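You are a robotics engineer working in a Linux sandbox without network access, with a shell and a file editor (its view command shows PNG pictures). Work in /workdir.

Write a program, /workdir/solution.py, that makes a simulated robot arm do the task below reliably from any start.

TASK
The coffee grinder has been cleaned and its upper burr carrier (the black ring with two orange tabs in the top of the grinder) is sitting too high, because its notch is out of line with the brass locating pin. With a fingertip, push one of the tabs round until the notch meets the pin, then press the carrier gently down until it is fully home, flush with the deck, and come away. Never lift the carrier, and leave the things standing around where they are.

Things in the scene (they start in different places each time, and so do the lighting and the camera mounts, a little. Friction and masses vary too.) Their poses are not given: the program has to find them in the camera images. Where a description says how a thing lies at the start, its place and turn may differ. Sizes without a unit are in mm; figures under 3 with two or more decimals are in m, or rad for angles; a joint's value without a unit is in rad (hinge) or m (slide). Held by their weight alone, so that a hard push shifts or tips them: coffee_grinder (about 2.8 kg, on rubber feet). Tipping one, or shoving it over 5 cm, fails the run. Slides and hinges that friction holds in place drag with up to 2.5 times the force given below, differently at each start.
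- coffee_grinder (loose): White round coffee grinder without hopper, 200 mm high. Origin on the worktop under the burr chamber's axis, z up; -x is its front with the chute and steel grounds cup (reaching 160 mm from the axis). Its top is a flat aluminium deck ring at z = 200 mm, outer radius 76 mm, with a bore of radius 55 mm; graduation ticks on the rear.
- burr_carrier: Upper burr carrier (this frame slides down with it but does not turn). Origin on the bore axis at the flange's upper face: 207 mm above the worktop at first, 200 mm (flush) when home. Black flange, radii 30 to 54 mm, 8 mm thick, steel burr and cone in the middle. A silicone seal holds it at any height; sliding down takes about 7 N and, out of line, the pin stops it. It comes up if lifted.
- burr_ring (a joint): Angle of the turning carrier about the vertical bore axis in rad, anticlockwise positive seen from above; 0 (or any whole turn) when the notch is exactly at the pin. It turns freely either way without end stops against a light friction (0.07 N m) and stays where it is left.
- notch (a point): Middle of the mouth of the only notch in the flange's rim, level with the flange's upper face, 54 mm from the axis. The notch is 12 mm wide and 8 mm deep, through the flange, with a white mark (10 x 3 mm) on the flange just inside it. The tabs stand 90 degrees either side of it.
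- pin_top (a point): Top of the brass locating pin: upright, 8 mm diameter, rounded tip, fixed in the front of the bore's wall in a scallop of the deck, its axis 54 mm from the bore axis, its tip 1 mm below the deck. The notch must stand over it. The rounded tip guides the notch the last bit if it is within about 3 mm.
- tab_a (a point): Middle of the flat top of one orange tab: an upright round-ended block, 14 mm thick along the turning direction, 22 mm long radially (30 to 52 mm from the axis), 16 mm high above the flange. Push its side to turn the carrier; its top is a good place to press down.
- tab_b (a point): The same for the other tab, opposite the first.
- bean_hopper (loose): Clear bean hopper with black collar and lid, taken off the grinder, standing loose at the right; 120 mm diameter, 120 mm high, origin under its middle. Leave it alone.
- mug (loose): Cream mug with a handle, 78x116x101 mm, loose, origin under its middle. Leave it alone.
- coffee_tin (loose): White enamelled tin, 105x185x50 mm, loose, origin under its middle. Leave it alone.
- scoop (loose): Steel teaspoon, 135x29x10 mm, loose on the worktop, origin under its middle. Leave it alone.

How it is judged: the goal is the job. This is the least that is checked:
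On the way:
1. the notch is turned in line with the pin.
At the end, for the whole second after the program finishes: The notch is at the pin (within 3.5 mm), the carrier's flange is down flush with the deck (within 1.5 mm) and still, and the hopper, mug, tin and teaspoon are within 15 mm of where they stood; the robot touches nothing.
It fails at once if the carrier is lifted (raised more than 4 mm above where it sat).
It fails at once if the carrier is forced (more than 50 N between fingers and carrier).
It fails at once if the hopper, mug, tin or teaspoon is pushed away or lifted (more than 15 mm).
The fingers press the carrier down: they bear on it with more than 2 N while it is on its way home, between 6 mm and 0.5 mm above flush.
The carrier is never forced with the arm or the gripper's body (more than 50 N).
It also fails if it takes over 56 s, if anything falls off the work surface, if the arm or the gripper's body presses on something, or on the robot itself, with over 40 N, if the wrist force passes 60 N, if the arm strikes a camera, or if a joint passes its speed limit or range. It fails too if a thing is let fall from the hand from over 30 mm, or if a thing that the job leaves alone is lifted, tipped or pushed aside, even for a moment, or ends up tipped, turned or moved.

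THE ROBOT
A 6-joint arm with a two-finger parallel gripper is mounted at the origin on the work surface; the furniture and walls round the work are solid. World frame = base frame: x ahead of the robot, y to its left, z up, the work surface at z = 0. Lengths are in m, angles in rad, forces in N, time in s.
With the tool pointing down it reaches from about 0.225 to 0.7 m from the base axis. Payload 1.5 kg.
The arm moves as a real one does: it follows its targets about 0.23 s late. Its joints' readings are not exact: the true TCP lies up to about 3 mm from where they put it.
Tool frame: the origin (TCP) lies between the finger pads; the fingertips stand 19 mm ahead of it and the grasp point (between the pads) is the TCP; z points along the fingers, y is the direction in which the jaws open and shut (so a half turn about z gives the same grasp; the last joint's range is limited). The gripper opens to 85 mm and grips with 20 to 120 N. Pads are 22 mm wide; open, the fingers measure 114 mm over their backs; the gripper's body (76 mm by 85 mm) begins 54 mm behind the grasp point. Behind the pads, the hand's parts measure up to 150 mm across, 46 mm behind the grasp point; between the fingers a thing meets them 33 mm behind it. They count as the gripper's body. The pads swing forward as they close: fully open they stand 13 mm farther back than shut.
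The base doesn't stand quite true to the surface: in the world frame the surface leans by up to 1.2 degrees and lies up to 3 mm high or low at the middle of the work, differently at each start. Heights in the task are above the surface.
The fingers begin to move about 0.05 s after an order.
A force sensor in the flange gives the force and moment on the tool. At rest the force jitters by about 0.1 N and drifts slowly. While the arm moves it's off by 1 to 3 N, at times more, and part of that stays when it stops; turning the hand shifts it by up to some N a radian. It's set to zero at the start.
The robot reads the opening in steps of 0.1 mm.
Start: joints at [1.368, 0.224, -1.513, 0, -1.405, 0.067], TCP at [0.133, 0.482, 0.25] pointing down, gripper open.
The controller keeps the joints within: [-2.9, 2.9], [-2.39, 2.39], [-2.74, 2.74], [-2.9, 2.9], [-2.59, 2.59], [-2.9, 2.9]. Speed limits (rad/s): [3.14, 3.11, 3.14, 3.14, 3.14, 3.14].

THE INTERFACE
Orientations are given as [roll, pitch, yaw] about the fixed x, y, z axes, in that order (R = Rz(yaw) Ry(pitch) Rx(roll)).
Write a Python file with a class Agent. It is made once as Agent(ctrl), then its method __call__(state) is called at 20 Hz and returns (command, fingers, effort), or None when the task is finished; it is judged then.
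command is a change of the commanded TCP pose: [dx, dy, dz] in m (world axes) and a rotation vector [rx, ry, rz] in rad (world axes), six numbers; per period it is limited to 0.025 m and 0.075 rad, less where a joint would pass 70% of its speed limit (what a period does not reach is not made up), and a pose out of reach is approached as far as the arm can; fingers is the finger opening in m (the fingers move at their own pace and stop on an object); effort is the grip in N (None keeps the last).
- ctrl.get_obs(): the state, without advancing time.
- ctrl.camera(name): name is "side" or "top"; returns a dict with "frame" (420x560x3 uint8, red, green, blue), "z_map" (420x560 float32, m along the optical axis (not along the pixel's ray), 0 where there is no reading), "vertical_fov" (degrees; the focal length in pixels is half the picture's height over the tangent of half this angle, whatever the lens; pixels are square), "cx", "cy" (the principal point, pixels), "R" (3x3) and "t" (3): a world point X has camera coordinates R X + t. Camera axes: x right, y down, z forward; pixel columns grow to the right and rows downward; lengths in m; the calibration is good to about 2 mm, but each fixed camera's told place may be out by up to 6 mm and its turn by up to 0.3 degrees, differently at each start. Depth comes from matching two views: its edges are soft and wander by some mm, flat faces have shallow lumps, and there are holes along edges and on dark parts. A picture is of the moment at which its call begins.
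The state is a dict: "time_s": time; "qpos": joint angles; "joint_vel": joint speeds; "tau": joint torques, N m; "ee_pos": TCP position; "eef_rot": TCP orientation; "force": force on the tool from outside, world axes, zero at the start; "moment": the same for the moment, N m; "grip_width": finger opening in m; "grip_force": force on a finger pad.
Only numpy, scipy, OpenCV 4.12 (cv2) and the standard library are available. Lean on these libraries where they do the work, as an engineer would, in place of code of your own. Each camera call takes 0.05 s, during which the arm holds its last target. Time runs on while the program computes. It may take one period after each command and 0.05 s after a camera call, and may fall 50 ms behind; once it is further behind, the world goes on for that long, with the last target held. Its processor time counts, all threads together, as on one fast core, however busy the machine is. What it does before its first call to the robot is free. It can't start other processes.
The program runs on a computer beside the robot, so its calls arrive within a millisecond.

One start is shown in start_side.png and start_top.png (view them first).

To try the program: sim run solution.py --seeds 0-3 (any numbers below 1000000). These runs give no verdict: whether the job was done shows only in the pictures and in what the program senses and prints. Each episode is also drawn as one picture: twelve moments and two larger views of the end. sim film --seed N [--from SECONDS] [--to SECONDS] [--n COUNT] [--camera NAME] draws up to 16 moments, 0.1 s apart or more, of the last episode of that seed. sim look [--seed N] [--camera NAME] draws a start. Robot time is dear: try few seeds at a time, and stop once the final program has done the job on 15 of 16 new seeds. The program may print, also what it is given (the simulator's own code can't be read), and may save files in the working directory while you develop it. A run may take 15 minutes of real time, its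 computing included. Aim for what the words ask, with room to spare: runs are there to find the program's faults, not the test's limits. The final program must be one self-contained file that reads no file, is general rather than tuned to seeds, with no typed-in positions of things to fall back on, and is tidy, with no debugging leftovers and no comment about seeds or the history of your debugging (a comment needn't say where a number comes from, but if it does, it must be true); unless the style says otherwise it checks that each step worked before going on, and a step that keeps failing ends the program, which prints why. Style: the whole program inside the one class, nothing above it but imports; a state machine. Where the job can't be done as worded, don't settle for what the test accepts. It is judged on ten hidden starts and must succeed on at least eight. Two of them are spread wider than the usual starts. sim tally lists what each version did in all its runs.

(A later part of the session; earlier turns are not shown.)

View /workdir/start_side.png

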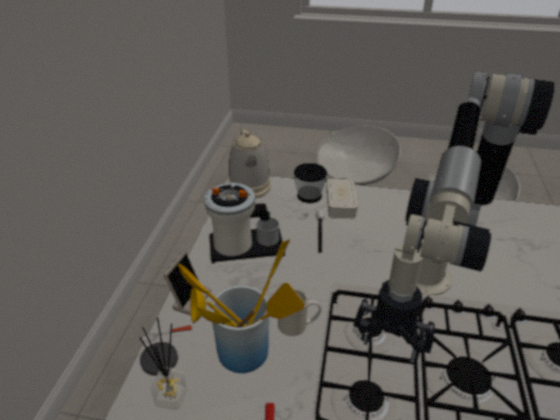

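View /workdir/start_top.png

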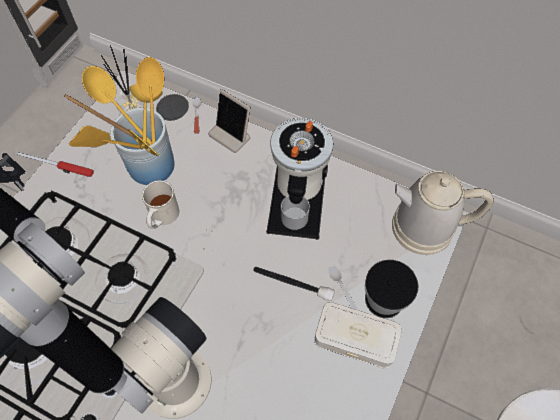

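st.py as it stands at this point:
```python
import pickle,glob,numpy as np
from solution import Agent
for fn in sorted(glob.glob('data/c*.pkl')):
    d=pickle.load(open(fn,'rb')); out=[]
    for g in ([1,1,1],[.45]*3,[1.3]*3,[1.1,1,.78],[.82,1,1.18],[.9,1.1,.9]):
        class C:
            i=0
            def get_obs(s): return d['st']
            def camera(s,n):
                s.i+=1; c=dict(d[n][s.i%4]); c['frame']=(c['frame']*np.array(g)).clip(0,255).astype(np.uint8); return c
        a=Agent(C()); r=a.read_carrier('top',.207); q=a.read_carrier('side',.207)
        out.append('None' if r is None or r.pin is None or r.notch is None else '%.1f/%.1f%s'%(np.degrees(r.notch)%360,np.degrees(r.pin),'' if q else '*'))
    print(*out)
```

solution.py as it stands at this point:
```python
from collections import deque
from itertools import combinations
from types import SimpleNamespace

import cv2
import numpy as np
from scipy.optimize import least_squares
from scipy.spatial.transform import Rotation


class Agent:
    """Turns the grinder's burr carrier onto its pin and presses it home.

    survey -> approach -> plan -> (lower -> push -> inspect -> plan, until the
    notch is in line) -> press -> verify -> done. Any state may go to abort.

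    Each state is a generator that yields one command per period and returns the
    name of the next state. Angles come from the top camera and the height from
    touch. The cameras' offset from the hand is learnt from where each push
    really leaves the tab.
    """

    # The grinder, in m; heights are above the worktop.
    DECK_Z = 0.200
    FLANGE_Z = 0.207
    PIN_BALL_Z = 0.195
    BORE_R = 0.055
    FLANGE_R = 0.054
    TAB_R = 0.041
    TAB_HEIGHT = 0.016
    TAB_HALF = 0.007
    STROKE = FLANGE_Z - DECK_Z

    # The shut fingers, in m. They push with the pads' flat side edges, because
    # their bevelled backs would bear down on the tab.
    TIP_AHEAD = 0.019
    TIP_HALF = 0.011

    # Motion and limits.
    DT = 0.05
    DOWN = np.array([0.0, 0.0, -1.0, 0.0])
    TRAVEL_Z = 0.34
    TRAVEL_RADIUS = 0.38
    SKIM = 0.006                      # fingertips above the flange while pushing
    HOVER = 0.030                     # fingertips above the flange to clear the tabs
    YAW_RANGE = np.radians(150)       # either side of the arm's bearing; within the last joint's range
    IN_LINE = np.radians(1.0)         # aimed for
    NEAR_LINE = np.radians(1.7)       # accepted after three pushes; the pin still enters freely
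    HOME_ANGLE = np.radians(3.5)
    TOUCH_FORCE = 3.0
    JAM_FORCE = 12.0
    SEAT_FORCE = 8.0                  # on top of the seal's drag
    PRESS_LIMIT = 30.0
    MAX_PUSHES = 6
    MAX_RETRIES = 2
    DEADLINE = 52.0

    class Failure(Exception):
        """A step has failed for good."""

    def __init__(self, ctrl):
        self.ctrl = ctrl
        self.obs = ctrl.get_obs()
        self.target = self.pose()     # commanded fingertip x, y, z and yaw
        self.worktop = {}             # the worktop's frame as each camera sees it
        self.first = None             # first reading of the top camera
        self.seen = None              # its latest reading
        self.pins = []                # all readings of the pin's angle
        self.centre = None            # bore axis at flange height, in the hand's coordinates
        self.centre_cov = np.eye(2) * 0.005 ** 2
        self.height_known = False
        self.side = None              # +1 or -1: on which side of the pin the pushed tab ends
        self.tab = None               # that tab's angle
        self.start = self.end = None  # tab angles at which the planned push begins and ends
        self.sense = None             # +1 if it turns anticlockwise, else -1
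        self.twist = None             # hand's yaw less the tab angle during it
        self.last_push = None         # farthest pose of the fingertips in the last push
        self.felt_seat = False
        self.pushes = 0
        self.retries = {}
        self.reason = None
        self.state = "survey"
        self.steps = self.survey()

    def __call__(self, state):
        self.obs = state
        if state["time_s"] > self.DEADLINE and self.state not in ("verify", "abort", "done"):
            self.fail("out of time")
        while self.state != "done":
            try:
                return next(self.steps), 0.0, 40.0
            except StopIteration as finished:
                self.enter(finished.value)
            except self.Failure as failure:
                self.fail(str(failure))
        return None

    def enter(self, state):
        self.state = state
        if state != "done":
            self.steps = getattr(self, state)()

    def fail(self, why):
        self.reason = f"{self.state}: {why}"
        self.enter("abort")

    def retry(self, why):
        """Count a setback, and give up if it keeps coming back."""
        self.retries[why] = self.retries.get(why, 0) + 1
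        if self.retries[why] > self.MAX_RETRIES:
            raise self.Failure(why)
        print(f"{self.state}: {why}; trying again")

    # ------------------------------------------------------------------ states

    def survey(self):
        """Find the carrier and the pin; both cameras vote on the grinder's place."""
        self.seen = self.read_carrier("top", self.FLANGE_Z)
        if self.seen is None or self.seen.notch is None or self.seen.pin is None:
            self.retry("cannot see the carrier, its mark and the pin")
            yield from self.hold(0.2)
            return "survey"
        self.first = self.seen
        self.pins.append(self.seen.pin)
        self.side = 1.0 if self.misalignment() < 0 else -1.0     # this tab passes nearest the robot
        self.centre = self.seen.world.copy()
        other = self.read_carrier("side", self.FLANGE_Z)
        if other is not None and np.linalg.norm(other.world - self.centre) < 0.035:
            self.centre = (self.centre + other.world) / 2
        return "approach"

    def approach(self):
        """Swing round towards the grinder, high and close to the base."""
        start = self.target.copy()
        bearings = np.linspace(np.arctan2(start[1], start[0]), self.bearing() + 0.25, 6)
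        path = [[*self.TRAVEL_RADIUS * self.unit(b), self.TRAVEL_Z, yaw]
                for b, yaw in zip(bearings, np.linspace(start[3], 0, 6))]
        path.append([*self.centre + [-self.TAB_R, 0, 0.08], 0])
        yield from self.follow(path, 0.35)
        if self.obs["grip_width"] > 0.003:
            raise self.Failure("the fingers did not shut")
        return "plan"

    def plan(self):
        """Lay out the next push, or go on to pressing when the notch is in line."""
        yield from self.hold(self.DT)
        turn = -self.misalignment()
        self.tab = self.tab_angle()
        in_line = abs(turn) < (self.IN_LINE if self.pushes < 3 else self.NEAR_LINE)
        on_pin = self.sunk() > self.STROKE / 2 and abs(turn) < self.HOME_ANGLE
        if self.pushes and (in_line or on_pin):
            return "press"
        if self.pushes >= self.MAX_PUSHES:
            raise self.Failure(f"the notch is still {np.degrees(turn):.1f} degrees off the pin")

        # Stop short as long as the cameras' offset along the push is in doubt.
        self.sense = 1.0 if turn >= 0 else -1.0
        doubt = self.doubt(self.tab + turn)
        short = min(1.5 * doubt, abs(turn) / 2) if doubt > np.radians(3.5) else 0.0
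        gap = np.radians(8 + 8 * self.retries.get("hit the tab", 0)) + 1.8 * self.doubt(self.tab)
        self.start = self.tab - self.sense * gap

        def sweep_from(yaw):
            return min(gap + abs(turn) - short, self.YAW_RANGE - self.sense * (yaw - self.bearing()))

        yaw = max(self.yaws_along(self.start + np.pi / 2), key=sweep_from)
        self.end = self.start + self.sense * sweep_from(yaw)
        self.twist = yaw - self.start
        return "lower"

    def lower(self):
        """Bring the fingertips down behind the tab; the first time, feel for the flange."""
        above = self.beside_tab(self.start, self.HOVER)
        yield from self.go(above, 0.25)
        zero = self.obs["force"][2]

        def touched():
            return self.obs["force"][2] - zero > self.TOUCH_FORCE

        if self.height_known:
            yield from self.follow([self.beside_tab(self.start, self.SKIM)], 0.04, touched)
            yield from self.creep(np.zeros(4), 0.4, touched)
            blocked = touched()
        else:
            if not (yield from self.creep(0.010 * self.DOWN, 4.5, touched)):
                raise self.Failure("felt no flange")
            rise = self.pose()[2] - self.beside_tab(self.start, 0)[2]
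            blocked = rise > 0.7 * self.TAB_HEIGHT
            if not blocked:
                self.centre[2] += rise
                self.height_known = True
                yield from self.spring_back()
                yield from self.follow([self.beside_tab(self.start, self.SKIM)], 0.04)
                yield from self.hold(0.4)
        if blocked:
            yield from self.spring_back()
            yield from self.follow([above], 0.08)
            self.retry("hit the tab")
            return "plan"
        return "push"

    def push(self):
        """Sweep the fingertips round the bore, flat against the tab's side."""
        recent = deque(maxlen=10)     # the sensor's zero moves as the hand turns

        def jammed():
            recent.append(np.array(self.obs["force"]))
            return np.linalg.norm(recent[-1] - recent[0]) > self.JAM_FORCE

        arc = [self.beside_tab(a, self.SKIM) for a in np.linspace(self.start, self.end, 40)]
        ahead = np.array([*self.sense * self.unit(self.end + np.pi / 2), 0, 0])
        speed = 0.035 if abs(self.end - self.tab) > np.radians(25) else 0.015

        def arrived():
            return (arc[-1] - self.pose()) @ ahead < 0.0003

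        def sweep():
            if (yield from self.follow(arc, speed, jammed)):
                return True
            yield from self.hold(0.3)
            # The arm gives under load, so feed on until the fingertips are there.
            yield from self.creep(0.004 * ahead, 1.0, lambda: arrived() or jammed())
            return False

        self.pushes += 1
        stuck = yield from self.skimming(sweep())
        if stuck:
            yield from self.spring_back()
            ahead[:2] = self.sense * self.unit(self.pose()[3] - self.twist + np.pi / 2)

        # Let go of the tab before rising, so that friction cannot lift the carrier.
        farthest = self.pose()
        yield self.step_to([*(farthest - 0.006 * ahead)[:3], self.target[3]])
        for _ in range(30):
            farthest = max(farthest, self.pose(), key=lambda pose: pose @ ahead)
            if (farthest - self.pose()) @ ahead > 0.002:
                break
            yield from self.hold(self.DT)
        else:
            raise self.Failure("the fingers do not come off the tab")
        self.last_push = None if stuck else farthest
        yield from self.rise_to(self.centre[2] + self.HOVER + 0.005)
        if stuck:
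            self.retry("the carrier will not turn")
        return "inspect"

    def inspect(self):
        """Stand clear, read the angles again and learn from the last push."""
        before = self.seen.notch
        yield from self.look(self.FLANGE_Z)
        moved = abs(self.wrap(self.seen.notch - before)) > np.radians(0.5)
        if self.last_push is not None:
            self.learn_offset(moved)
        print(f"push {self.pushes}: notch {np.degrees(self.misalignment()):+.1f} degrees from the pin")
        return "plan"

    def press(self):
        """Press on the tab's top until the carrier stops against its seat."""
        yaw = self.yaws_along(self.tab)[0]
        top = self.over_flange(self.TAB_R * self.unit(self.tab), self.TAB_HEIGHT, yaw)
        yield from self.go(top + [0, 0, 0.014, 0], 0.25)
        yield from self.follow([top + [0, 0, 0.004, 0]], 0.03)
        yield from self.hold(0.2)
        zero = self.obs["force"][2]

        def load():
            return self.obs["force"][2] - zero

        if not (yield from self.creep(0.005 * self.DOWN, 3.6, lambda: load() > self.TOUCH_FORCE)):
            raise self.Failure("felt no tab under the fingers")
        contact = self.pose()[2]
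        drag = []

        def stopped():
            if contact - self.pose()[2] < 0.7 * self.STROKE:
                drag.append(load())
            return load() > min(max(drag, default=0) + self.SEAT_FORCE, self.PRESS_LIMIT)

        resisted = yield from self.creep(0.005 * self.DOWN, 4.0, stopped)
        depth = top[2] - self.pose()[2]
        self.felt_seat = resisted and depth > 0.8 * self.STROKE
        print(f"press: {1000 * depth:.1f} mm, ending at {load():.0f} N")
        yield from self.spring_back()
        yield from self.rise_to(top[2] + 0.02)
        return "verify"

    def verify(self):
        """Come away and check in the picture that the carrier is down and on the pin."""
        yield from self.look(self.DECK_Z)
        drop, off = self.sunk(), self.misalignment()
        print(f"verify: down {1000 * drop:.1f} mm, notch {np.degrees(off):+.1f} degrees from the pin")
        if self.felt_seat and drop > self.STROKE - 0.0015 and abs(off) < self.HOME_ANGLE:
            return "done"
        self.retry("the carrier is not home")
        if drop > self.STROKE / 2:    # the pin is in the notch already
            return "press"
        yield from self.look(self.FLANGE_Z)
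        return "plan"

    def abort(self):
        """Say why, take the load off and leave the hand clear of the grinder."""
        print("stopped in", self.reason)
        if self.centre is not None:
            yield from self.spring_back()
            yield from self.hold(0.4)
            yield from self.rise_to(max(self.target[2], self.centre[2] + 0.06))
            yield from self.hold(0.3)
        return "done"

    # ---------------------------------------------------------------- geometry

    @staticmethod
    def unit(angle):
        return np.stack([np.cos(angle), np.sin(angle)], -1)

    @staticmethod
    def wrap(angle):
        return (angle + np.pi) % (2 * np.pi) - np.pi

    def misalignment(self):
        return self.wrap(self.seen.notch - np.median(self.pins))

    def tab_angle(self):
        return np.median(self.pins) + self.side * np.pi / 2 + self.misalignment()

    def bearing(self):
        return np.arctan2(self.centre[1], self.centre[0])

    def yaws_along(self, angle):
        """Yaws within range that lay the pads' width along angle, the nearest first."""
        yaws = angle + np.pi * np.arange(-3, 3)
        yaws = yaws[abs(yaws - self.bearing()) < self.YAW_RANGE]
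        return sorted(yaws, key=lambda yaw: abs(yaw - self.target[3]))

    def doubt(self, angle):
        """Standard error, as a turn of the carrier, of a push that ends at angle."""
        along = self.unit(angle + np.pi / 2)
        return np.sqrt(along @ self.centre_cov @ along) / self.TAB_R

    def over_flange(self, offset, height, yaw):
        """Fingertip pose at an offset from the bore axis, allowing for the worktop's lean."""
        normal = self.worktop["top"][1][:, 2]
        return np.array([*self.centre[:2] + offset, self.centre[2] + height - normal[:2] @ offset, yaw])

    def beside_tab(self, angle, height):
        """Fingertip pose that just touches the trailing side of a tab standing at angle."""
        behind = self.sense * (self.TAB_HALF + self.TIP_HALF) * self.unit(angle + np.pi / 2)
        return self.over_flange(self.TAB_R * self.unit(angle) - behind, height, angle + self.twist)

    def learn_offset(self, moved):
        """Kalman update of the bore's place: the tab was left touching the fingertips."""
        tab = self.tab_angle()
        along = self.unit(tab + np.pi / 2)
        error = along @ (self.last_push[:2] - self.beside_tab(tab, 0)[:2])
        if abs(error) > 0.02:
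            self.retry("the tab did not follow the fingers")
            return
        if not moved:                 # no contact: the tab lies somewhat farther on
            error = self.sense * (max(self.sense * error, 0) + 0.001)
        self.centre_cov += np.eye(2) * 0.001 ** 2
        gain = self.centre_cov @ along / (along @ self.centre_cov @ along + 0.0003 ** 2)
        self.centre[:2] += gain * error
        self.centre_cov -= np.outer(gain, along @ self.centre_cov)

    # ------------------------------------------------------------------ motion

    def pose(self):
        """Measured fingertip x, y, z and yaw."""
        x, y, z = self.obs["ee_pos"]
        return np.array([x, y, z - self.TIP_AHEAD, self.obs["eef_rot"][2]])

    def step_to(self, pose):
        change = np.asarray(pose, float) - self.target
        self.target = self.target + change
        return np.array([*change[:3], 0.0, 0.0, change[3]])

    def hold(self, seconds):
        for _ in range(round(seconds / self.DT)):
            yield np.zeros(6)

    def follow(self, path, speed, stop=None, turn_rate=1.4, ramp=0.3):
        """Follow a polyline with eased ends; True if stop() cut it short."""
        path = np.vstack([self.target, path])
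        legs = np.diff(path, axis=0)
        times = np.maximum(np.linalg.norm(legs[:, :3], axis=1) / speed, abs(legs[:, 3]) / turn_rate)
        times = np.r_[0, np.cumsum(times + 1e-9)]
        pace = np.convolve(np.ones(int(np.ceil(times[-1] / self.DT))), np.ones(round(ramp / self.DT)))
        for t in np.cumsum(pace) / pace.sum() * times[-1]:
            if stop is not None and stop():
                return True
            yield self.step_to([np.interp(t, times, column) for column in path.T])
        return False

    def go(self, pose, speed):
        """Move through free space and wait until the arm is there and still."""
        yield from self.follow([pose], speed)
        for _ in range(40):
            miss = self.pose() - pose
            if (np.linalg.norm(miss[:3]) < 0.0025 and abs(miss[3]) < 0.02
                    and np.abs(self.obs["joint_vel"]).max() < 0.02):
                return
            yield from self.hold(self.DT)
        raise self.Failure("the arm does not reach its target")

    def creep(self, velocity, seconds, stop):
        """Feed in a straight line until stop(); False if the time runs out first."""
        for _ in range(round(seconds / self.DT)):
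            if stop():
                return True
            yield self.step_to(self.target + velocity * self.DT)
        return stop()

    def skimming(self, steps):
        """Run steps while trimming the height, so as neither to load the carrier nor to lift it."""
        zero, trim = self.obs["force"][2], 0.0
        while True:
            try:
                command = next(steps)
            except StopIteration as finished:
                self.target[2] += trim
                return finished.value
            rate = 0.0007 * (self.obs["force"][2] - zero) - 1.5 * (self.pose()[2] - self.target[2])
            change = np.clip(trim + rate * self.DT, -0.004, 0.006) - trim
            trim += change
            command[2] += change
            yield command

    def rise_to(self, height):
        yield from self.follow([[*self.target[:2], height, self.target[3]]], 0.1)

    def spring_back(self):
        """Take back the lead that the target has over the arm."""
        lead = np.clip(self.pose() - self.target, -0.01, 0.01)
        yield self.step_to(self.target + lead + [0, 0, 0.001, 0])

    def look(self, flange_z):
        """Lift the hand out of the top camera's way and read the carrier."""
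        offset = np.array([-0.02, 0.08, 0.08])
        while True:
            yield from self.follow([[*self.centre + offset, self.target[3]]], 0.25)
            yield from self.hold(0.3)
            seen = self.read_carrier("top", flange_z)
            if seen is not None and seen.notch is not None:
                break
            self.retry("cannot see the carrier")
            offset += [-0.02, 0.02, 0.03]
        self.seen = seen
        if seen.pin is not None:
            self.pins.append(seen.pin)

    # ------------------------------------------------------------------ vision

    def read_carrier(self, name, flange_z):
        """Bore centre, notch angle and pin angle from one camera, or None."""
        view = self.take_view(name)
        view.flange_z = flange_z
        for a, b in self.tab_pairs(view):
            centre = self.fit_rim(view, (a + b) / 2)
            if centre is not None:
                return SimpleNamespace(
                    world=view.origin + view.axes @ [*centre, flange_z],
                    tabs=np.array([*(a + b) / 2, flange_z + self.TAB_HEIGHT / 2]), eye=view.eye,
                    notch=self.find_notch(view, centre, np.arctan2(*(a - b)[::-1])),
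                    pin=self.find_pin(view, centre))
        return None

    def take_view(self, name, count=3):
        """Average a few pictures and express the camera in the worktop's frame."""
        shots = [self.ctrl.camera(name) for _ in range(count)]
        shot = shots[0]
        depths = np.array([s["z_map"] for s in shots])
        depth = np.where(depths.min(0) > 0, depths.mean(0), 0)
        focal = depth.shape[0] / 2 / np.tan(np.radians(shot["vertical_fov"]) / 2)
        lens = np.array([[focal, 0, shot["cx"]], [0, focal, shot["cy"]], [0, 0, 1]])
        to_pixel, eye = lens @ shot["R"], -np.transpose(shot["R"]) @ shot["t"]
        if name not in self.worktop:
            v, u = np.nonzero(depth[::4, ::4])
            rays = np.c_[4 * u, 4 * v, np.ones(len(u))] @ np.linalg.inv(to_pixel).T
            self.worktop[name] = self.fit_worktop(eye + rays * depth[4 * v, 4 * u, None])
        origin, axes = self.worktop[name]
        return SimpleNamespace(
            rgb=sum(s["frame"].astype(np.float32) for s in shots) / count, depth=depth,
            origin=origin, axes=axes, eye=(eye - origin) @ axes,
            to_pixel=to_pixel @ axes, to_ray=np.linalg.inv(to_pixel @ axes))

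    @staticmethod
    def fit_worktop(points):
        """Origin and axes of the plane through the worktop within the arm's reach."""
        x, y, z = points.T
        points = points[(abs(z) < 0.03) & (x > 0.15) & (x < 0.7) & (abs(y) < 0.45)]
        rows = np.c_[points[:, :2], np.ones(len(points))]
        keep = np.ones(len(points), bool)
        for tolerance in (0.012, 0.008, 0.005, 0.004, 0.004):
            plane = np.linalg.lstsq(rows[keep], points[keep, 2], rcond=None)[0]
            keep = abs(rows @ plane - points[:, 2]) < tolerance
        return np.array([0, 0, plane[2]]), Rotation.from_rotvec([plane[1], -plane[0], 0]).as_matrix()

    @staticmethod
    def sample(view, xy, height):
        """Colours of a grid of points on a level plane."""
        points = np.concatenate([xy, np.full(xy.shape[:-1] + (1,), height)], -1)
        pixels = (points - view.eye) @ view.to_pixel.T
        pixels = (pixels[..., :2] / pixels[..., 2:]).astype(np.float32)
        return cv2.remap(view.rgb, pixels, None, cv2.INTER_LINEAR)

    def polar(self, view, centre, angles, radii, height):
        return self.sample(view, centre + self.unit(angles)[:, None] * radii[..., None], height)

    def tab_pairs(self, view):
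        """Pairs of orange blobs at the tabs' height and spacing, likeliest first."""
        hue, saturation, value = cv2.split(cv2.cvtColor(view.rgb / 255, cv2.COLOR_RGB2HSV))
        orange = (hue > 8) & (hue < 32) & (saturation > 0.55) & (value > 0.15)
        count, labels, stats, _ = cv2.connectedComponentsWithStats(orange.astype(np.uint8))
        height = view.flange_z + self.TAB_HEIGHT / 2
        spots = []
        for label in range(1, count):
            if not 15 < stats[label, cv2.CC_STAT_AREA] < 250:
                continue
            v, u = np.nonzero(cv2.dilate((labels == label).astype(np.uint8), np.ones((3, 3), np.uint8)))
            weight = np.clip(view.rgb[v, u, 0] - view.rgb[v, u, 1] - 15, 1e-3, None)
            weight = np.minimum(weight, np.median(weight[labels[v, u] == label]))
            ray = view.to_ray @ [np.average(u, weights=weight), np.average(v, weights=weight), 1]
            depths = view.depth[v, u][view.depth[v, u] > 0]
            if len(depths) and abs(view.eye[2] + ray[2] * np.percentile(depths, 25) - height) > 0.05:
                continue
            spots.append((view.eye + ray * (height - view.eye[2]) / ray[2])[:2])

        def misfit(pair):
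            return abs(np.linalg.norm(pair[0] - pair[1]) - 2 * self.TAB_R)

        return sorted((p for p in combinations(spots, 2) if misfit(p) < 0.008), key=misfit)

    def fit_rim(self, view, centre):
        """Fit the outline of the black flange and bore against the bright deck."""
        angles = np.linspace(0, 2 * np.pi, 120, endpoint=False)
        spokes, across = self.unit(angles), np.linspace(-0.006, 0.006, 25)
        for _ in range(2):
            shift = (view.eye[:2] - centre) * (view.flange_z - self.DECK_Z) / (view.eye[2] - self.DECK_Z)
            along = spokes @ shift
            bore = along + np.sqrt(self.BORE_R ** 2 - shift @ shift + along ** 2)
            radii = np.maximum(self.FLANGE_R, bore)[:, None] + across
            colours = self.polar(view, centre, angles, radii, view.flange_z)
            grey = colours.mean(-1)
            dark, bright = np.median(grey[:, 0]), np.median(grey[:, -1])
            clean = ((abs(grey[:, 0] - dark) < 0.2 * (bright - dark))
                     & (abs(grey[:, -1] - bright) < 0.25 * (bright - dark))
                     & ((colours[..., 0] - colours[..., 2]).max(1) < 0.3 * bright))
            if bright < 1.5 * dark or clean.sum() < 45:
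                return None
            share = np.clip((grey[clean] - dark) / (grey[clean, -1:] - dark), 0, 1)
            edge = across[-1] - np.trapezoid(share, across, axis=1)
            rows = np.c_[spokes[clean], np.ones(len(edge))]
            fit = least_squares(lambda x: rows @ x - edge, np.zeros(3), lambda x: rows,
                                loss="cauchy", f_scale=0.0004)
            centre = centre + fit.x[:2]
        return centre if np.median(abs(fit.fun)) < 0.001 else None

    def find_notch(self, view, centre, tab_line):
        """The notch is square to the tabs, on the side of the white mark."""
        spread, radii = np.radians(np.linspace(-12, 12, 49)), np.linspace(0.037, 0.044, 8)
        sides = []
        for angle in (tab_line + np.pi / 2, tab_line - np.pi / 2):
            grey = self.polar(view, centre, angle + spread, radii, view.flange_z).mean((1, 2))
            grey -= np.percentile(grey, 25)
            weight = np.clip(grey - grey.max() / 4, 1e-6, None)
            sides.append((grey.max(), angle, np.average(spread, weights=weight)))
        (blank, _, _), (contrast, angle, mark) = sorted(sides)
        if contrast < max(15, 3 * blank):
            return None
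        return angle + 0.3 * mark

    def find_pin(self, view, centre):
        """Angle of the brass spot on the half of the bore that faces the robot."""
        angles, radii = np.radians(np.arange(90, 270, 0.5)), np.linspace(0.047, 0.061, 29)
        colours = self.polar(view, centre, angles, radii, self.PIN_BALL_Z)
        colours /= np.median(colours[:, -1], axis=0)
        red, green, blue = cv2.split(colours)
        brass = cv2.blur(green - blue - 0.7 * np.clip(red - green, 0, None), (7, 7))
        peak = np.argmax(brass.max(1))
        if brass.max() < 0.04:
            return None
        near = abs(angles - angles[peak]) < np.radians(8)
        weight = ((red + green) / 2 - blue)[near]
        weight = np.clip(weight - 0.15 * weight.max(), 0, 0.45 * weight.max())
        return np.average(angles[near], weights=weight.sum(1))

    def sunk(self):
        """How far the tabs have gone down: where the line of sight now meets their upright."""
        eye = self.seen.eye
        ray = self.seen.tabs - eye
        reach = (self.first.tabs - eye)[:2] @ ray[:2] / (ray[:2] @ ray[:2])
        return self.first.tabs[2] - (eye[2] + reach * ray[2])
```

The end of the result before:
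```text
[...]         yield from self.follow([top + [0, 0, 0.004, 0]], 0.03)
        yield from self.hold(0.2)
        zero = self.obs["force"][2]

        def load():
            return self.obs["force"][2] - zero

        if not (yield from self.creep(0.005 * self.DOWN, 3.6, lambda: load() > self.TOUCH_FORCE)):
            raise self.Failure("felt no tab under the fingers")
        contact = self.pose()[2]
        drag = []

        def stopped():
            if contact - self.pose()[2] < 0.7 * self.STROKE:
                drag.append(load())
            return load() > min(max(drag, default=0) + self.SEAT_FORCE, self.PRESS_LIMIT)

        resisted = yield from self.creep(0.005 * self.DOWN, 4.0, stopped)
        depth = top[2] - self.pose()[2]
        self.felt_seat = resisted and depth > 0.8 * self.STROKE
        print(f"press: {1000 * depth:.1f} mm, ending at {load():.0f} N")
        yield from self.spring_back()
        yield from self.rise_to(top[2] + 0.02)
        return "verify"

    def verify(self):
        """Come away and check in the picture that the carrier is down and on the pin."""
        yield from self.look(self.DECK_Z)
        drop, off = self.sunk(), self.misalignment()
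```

```bash
cd /workdir; python3 - <<'E'
s=open('solution.py').read()
def rep(a,b):
    global s
    assert s.count(a)==1,a
    s=s.replace(a,b)
rep('''        origin, axes = self.worktop[name]
        return SimpleNamespace(
            rgb=sum(s["frame"].astype(np.float32) for s in shots) / count, depth=depth,
            origin=origin, axes=axes, eye=(eye - origin) @ axes,
''','''        origin, axes = self.worktop[name]
        rgb = sum(s["frame"].astype(np.float32) for s in shots)
        rgb *= (190 / np.percentile(rgb[::4, ::4], 85, axis=(0, 1))).astype(np.float32)
        return SimpleNamespace(
            rgb=rgb, depth=depth, origin=origin, axes=axes, eye=(eye - origin) @ axes,
''')
rep('"""Average a few pictures and express the camera in the worktop\'s frame."""','"""Average and white-balance a few pictures; express the camera in the worktop\'s frame."""')
open('solution.py','w').write(s)
E
python3 st.py; sim run solution.py --seeds 100-103
```

```text
14.0/163.3 14.0/163.3 14.0/163.2 14.0/163.3 13.9/163.3 14.0/163.3
294.2/181.8 294.2/181.7 294.2/181.7 294.2/181.8 294.2/181.7 294.2/181.7
74.8/159.5 74.8/159.5 74.8/159.5 74.8/159.5 74.8/159.5 74.8/159.5
81.4/178.6 81.4/178.6 81.3/178.5 81.4/178.6 81.4/178.6 81.4/178.6
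108.4/168.7 108.4/168.7 108.4/168.7 108.4/168.7 108.4/168.7 108.4/168.7
138.2/179.8 138.2/179.8 138.1/179.8 138.2/179.8 138.2/179.8 138.2/179.8
seed 100: ran (33.6 s)
  peaks (forces smoothed over 0.04 s; joint_speed as a share of its limit): {'wrist_N': 17.42, 'joint_speed': 0.48}
  printed:
    push 1: notch -9.6 degrees from the pin
    push 2: notch -2.5 degrees from the pin
    push 3: notch +0.1 degrees from the pin
    press: 8.0 mm, ending at 16 N
    verify: down 6.9 mm, notch +0.3 degrees from the pin
seed 101: ran (35.0 s)
  peaks (forces smoothed over 0.04 s; joint_speed as a share of its limit): {'wrist_N': 18.22, 'joint_speed': 0.44}
  printed:
    push 1: notch +10.1 degrees from the pin
    push 2: notch +1.1 degrees from the pin
    push 3: notch +0.5 degrees from the pin
    press: 8.1 mm, ending at 16 N
    verify: down 6.6 mm, notch -0.2 degrees from the pin
seed 102: ran (33.05 s)
  peaks (forces smoothed over 0.04 s; joint_speed as a share of its limit): {'wrist_N': 18.58, 'joint_speed': 0.41}
  printed:
    push 1: notch -21.9 degrees from the pin
    push 2: notch +0.5 degrees from the pin
    press: 7.4 mm, ending at 16 N
    verify: down 6.2 mm, notch +0.5 degrees from the pin
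seed 103: ran (34.0 s)
  peaks (forces smoothed over 0.04 s; joint_speed as a share of its limit): {'wrist_N': 18.39, 'joint_speed': 0.44}
  printed:
    push 1: notch +19.0 degrees from the pin
    push 2: notch +3.3 degrees from the pin
    push 3: notch -0.2 degrees from the pin
    press: 8.2 mm, ending at 16 N
    verify: down 7.2 mm, notch -1.0 degrees from the pin
seed 100 drawn, picture: /workdir/pics/film_19_100.png
seed 101 drawn, picture: /workdir/pics/film_19_101.png
seed 102 drawn, picture: /workdir/pics/film_19_102.png
seed 103 drawn, picture: /workdir/pics/film_19_103.png
4 run
```

```bash
cd /workdir; sim run solution.py --seeds 104-109 | grep -v drawn
```

```text
seed 104: ran (37.4 s)
  peaks (forces smoothed over 0.04 s; joint_speed as a share of its limit): {'wrist_N': 18.61, 'joint_speed': 0.41}
  printed:
    push 1: notch -47.8 degrees from the pin
    push 2: notch -9.9 degrees from the pin
    push 3: notch +0.2 degrees from the pin
    press: 8.0 mm, ending at 17 N
    verify: down 6.9 mm, notch +1.4 degrees from the pin
seed 105: ran (37.05 s)
  peaks (forces smoothed over 0.04 s; joint_speed as a share of its limit): {'wrist_N': 17.91, 'joint_speed': 0.44}
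  printed:
    push 1: notch +33.7 degrees from the pin
    push 2: notch +11.8 degrees from the pin
    push 3: notch -0.7 degrees from the pin
    press: 8.5 mm, ending at 16 N
    verify: down 7.0 mm, notch -2.0 degrees from the pin
seed 106: ran (34.0 s)
  peaks (forces smoothed over 0.04 s; joint_speed as a share of its limit): {'wrist_N': 17.41, 'joint_speed': 0.41}
  printed:
    push 1: notch -13.2 degrees from the pin
    push 2: notch +2.0 degrees from the pin
    push 3: notch +1.0 degrees from the pin
    press: 7.6 mm, ending at 16 N
    verify: down 6.8 mm, notch +0.6 degrees from the pin
seed 107: ran (26.35 s)
  peaks (forces smoothed over 0.04 s; joint_speed as a share of its limit): {'wrist_N': 18.86, 'joint_speed': 0.44}
  printed:
    push 1: notch +13.0 degrees from the pin
    push 2: notch -0.2 degrees from the pin
    press: 8.0 mm, ending at 16 N
    verify: down 7.2 mm, notch -0.5 degrees from the pin
seed 108: ran (30.25 s)
  peaks (forces smoothed over 0.04 s; joint_speed as a share of its limit): {'wrist_N': 17.46, 'joint_speed': 0.48}
  printed:
    push 1: notch -9.5 degrees from the pin
    push 2: notch -0.0 degrees from the pin
    press: 7.7 mm, ending at 16 N
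    verify: down 6.8 mm, notch -0.0 degrees from the pin
seed 109: ran (27.9 s)
  peaks (forces smoothed over 0.04 s; joint_speed as a share of its limit): {'wrist_N': 17.8, 'joint_speed': 0.48}
  printed:
    push 1: notch -11.5 degrees from the pin
    push 2: notch -0.7 degrees from the pin
    press: 8.0 mm, ending at 17 N
    verify: down 7.4 mm, notch -0.4 degrees from the pin
6 run
```

```bash
cd /workdir; sim run solution.py --seeds 110-115 | grep -v drawn; sim tally; ls pics | tail -20
python3 - <<'E'
import cv2,glob,numpy as np
fs=sorted([f for f in glob.glob('pics/film_*_1[01][0-9].png')],key=lambda f:f[-7:])
ims=[cv2.resize(cv2.imread(f)[735:1065,90:530],(440,330)) for f in fs]
cv2.imwrite('a.png',np.vstack([np.hstack(ims[i:i+4]) for i in range(0,16,4)]))
E
```

View /workdir/a.png

```text
seed 110: ran (54.9 s)
  peaks (forces smoothed over 0.04 s; joint_speed as a share of its limit): {'wrist_N': 31.73, 'joint_speed': 0.47}
  printed:
    inspect: the tab did not follow the fingers; trying again
    push 1: notch +37.6 degrees from the pin
    push 2: notch +32.6 degrees from the pin
    push 3: notch +8.8 degrees from the pin
    push 4: notch +0.5 degrees from the pin
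    press: 7.4 mm, ending at 17 N
    verify: down 4.4 mm, notch -0.3 degrees from the pin
    verify: the carrier is not home; trying again
    press: 8.6 mm, ending at 30 N
    verify: down 4.3 mm, notch -2.1 degrees from the pin
    verify: the carrier is not home; trying again
    stopped in press: out of time
seed 111: ran (35.55 s)
  peaks (forces smoothed over 0.04 s; joint_speed as a share of its limit): {'wrist_N': 17.74, 'joint_speed': 0.43}
  printed:
    push 1: notch -13.5 degrees from the pin
    push 2: notch -2.4 degrees from the pin
    push 3: notch -0.0 degrees from the pin
    press: 8.0 mm, ending at 16 N
    verify: down 6.2 mm, notch +0.2 degrees from the pin
seed 112: ran (37.1 s)
  peaks (forces smoothed over 0.04 s; joint_speed as a share of its limit): {'wrist_N': 16.76, 'joint_speed': 0.44}
  printed:
    push 1: notch +33.0 degrees from the pin
    push 2: notch +6.4 degrees from the pin
    push 3: notch -0.2 degrees from the pin
    press: 8.0 mm, ending at 15 N
    verify: down 7.1 mm, notch -0.9 degrees from the pin
seed 113: ran (37.4 s)
  peaks (forces smoothed over 0.04 s; joint_speed as a share of its limit): {'wrist_N': 18.34, 'joint_speed': 0.44}
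  printed:
    push 1: notch +14.9 degrees from the pin
    push 2: notch +1.6 degrees from the pin
    push 3: notch +0.3 degrees from the pin
    press: 8.3 mm, ending at 15 N
    verify: down 6.7 mm, notch -0.2 degrees from the pin
seed 114: ran (37.65 s)
  peaks (forces smoothed over 0.04 s; joint_speed as a share of its limit): {'wrist_N': 17.85, 'joint_speed': 0.41}
  printed:
    push 1: notch -49.6 degrees from the pin
    push 2: notch -12.4 degrees from the pin
    push 3: notch +0.4 degrees from the pin
    press: 8.0 mm, ending at 16 N
    verify: down 6.8 mm, notch +0.6 degrees from the pin
seed 115: ran (27.45 s)
  peaks (forces smoothed over 0.04 s; joint_speed as a share of its limit): {'wrist_N': 17.77, 'joint_speed': 0.42}
  printed:
    push 1: notch +12.9 degrees from the pin
    push 2: notch +0.1 degrees from the pin
    press: 7.6 mm, ending at 15 N
    verify: down 6.6 mm, notch -0.8 degrees from the pin
6 run
version 1, cap.py: 6 runs, on seeds 0-5; peak wrist force 0 N, highest fall 0 mm, largest shift of a thing to be left alone 0 mm
version 2, dev.py: 1 runs, on seeds 0; peak wrist force 2 N, highest fall 0 mm, largest shift of a thing to be left alone 0 mm
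version 3, dev.py: 1 runs, on seeds 0; peak wrist force 28 N, highest fall 0 mm, largest shift of a thing to be left alone 0 mm
version 4, dev.py: 4 runs, on seeds 1-4; peak wrist force 35 N, highest fall 0 mm, largest shift of a thing to be left alone 0 mm
version 5, dev.py: 3 runs, on seeds 2-4; peak wrist force 18 N, highest fall 0 mm, largest shift of a thing to be left alone 0 mm
version 6, solution.py as it stands: 16 runs, on seeds 100-115; peak wrist force 32 N, highest fall 0 mm, largest shift of a thing to be left alone 0 mm
film_15_4.png
film_19_100.png
film_19_101.png
film_19_102.png
film_19_103.png
film_25_104.png
film_25_105.png
film_25_106.png
film_25_107.png
film_25_108.png
film_25_109.png
film_31_110.png
film_31_111.png
film_31_112.png
film_31_113.png
film_31_114.png
film_31_115.png
film_7_0.png
film_8_0.png
part_0_3.png
```

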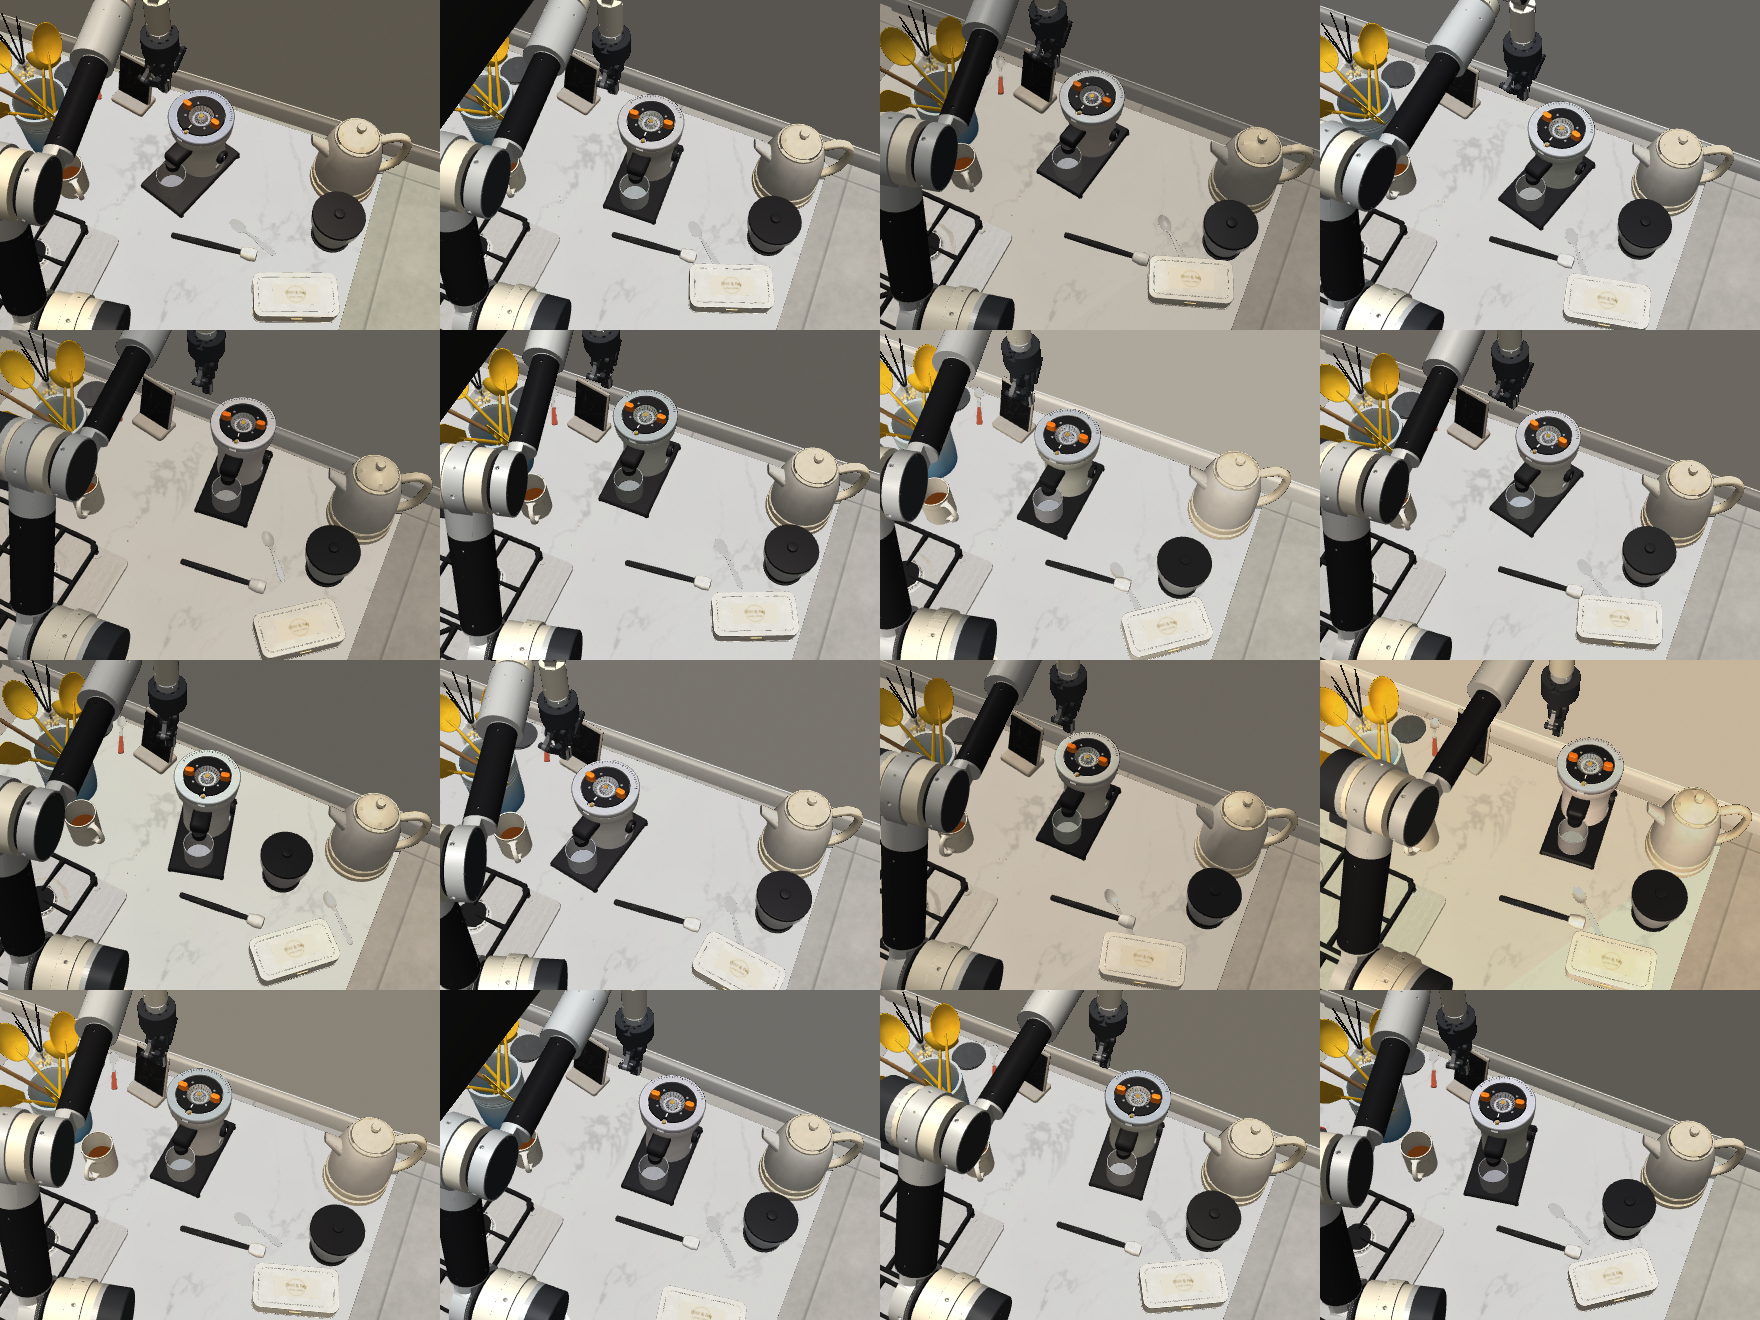

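```bash
cd /workdir; sim film --seed 110 --from 7 --to 14.5 --n 16 --camera side; sim film --seed 110 --from 0 --to 54.8 --n 16 --camera top; python3 -c "
import cv2,glob
for f in glob.glob('pics/part*110*'): print(f,cv2.imread(f).shape)"
```

```text
picture: /workdir/pics/part_1_110.png
picture: /workdir/pics/part_2_110.png
pics/part_1_110.png (900, 1200, 3)
pics/part_2_110.png (900, 1200, 3)
```

View /workdir/pics/part_1_110.png

```bash
cd /workdir; python3 -c "
import cv2,numpy as np
im=cv2.imread('pics/part_2_110.png')
t=[cv2.resize(im[r*225+20:r*225+120,c*300+100:c*300+200],(400,400),interpolation=cv2.INTER_CUBIC) for r in range(4) for c in range(4)]
cv2.imwrite('a.png',np.vstack([np.hstack(t[i:i+4]) for i in range(0,16,4)]))"
```

View /workdir/a.png

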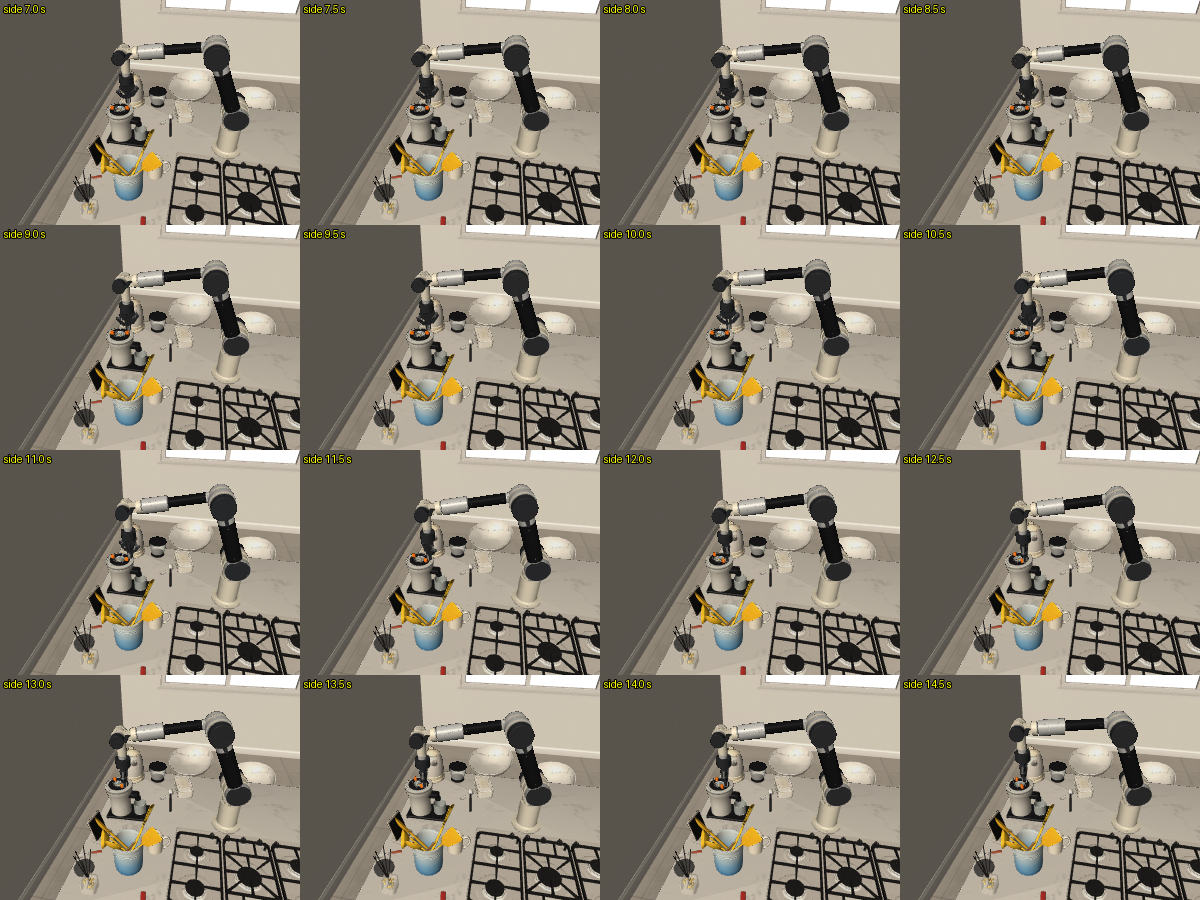

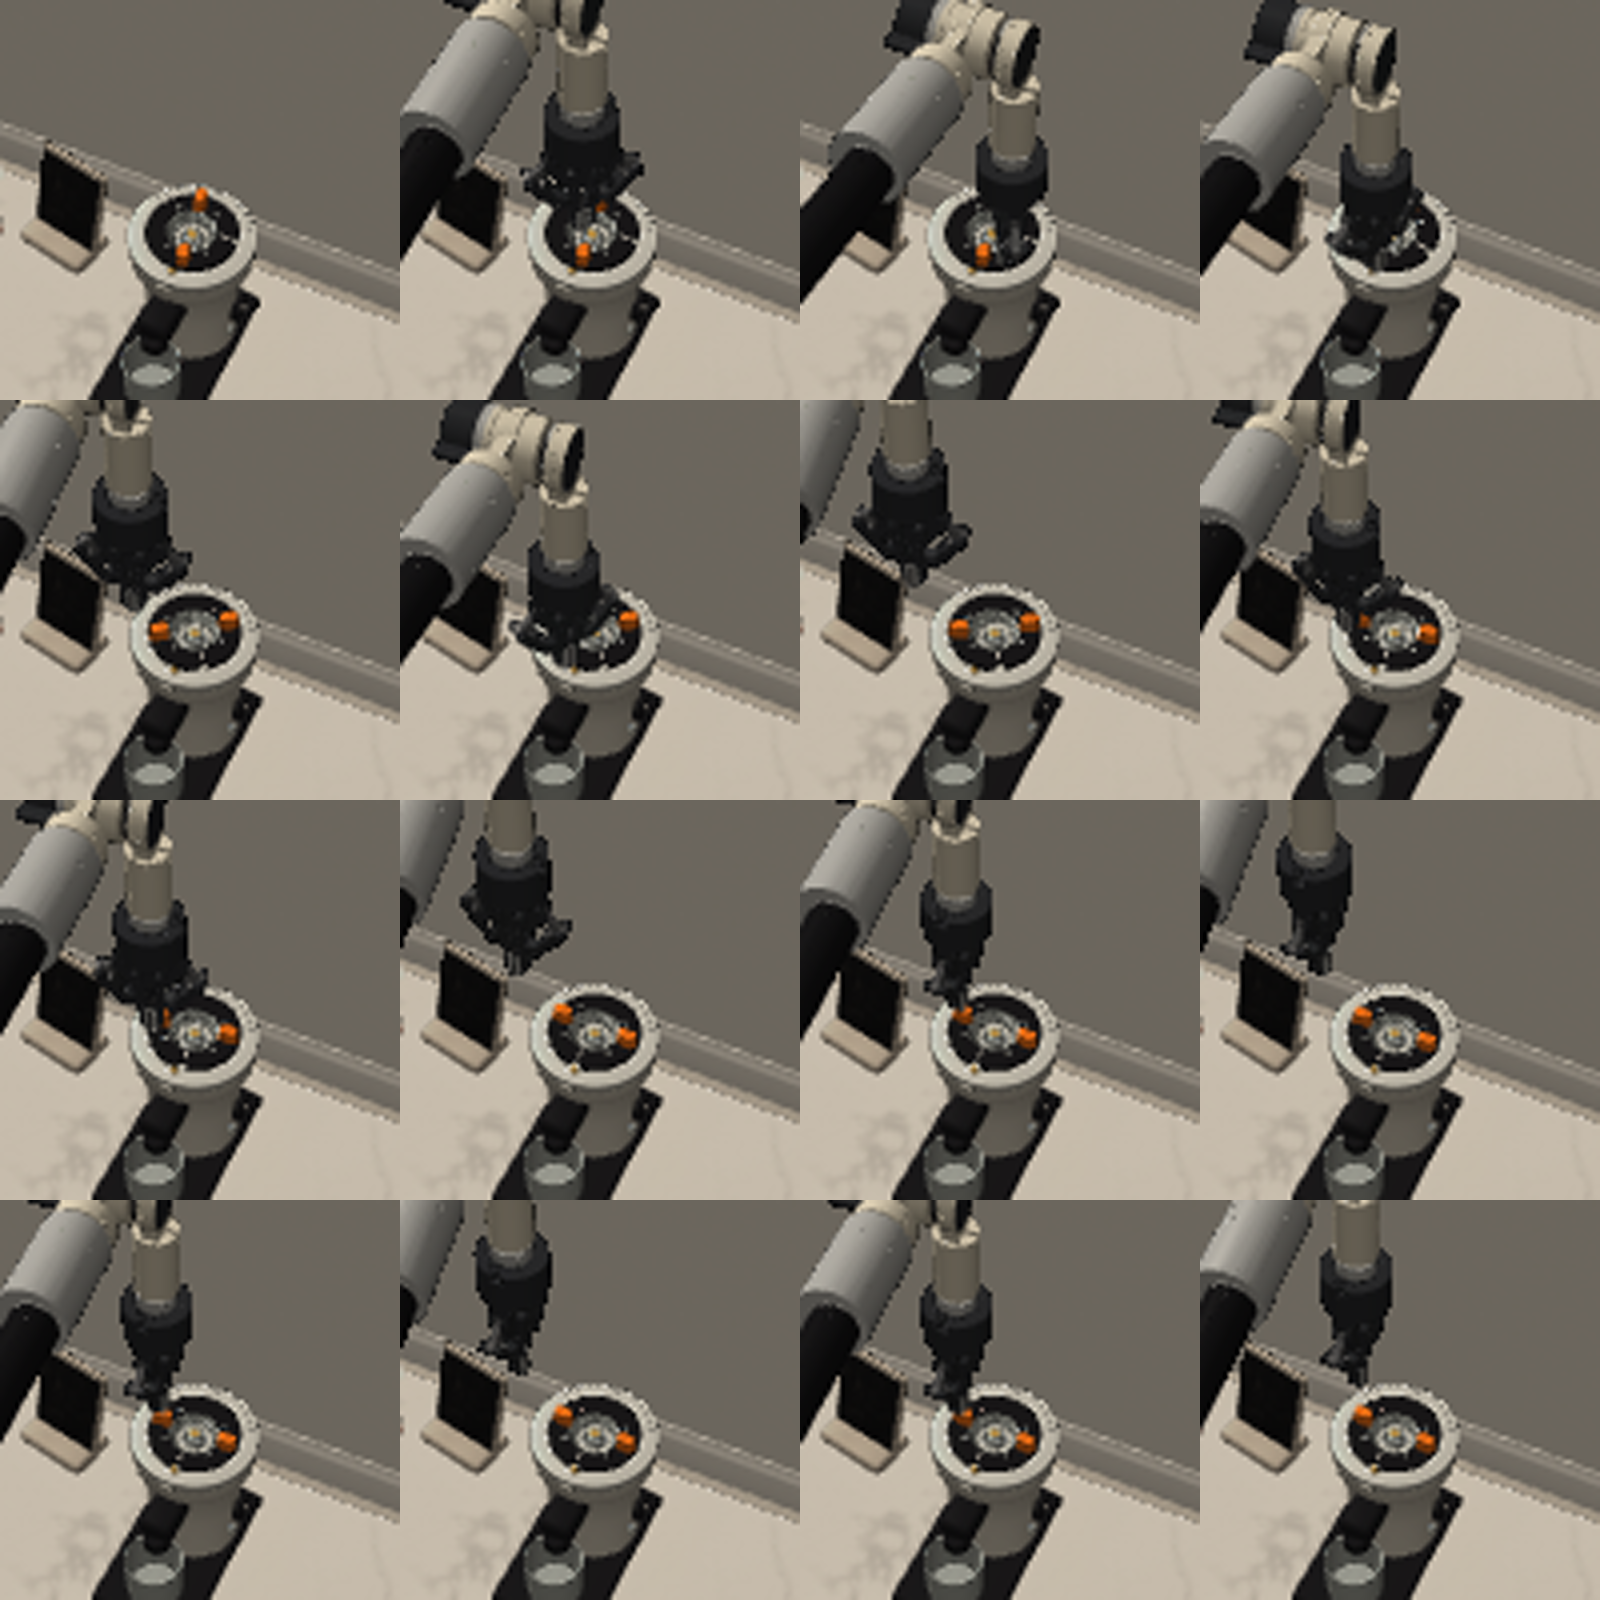

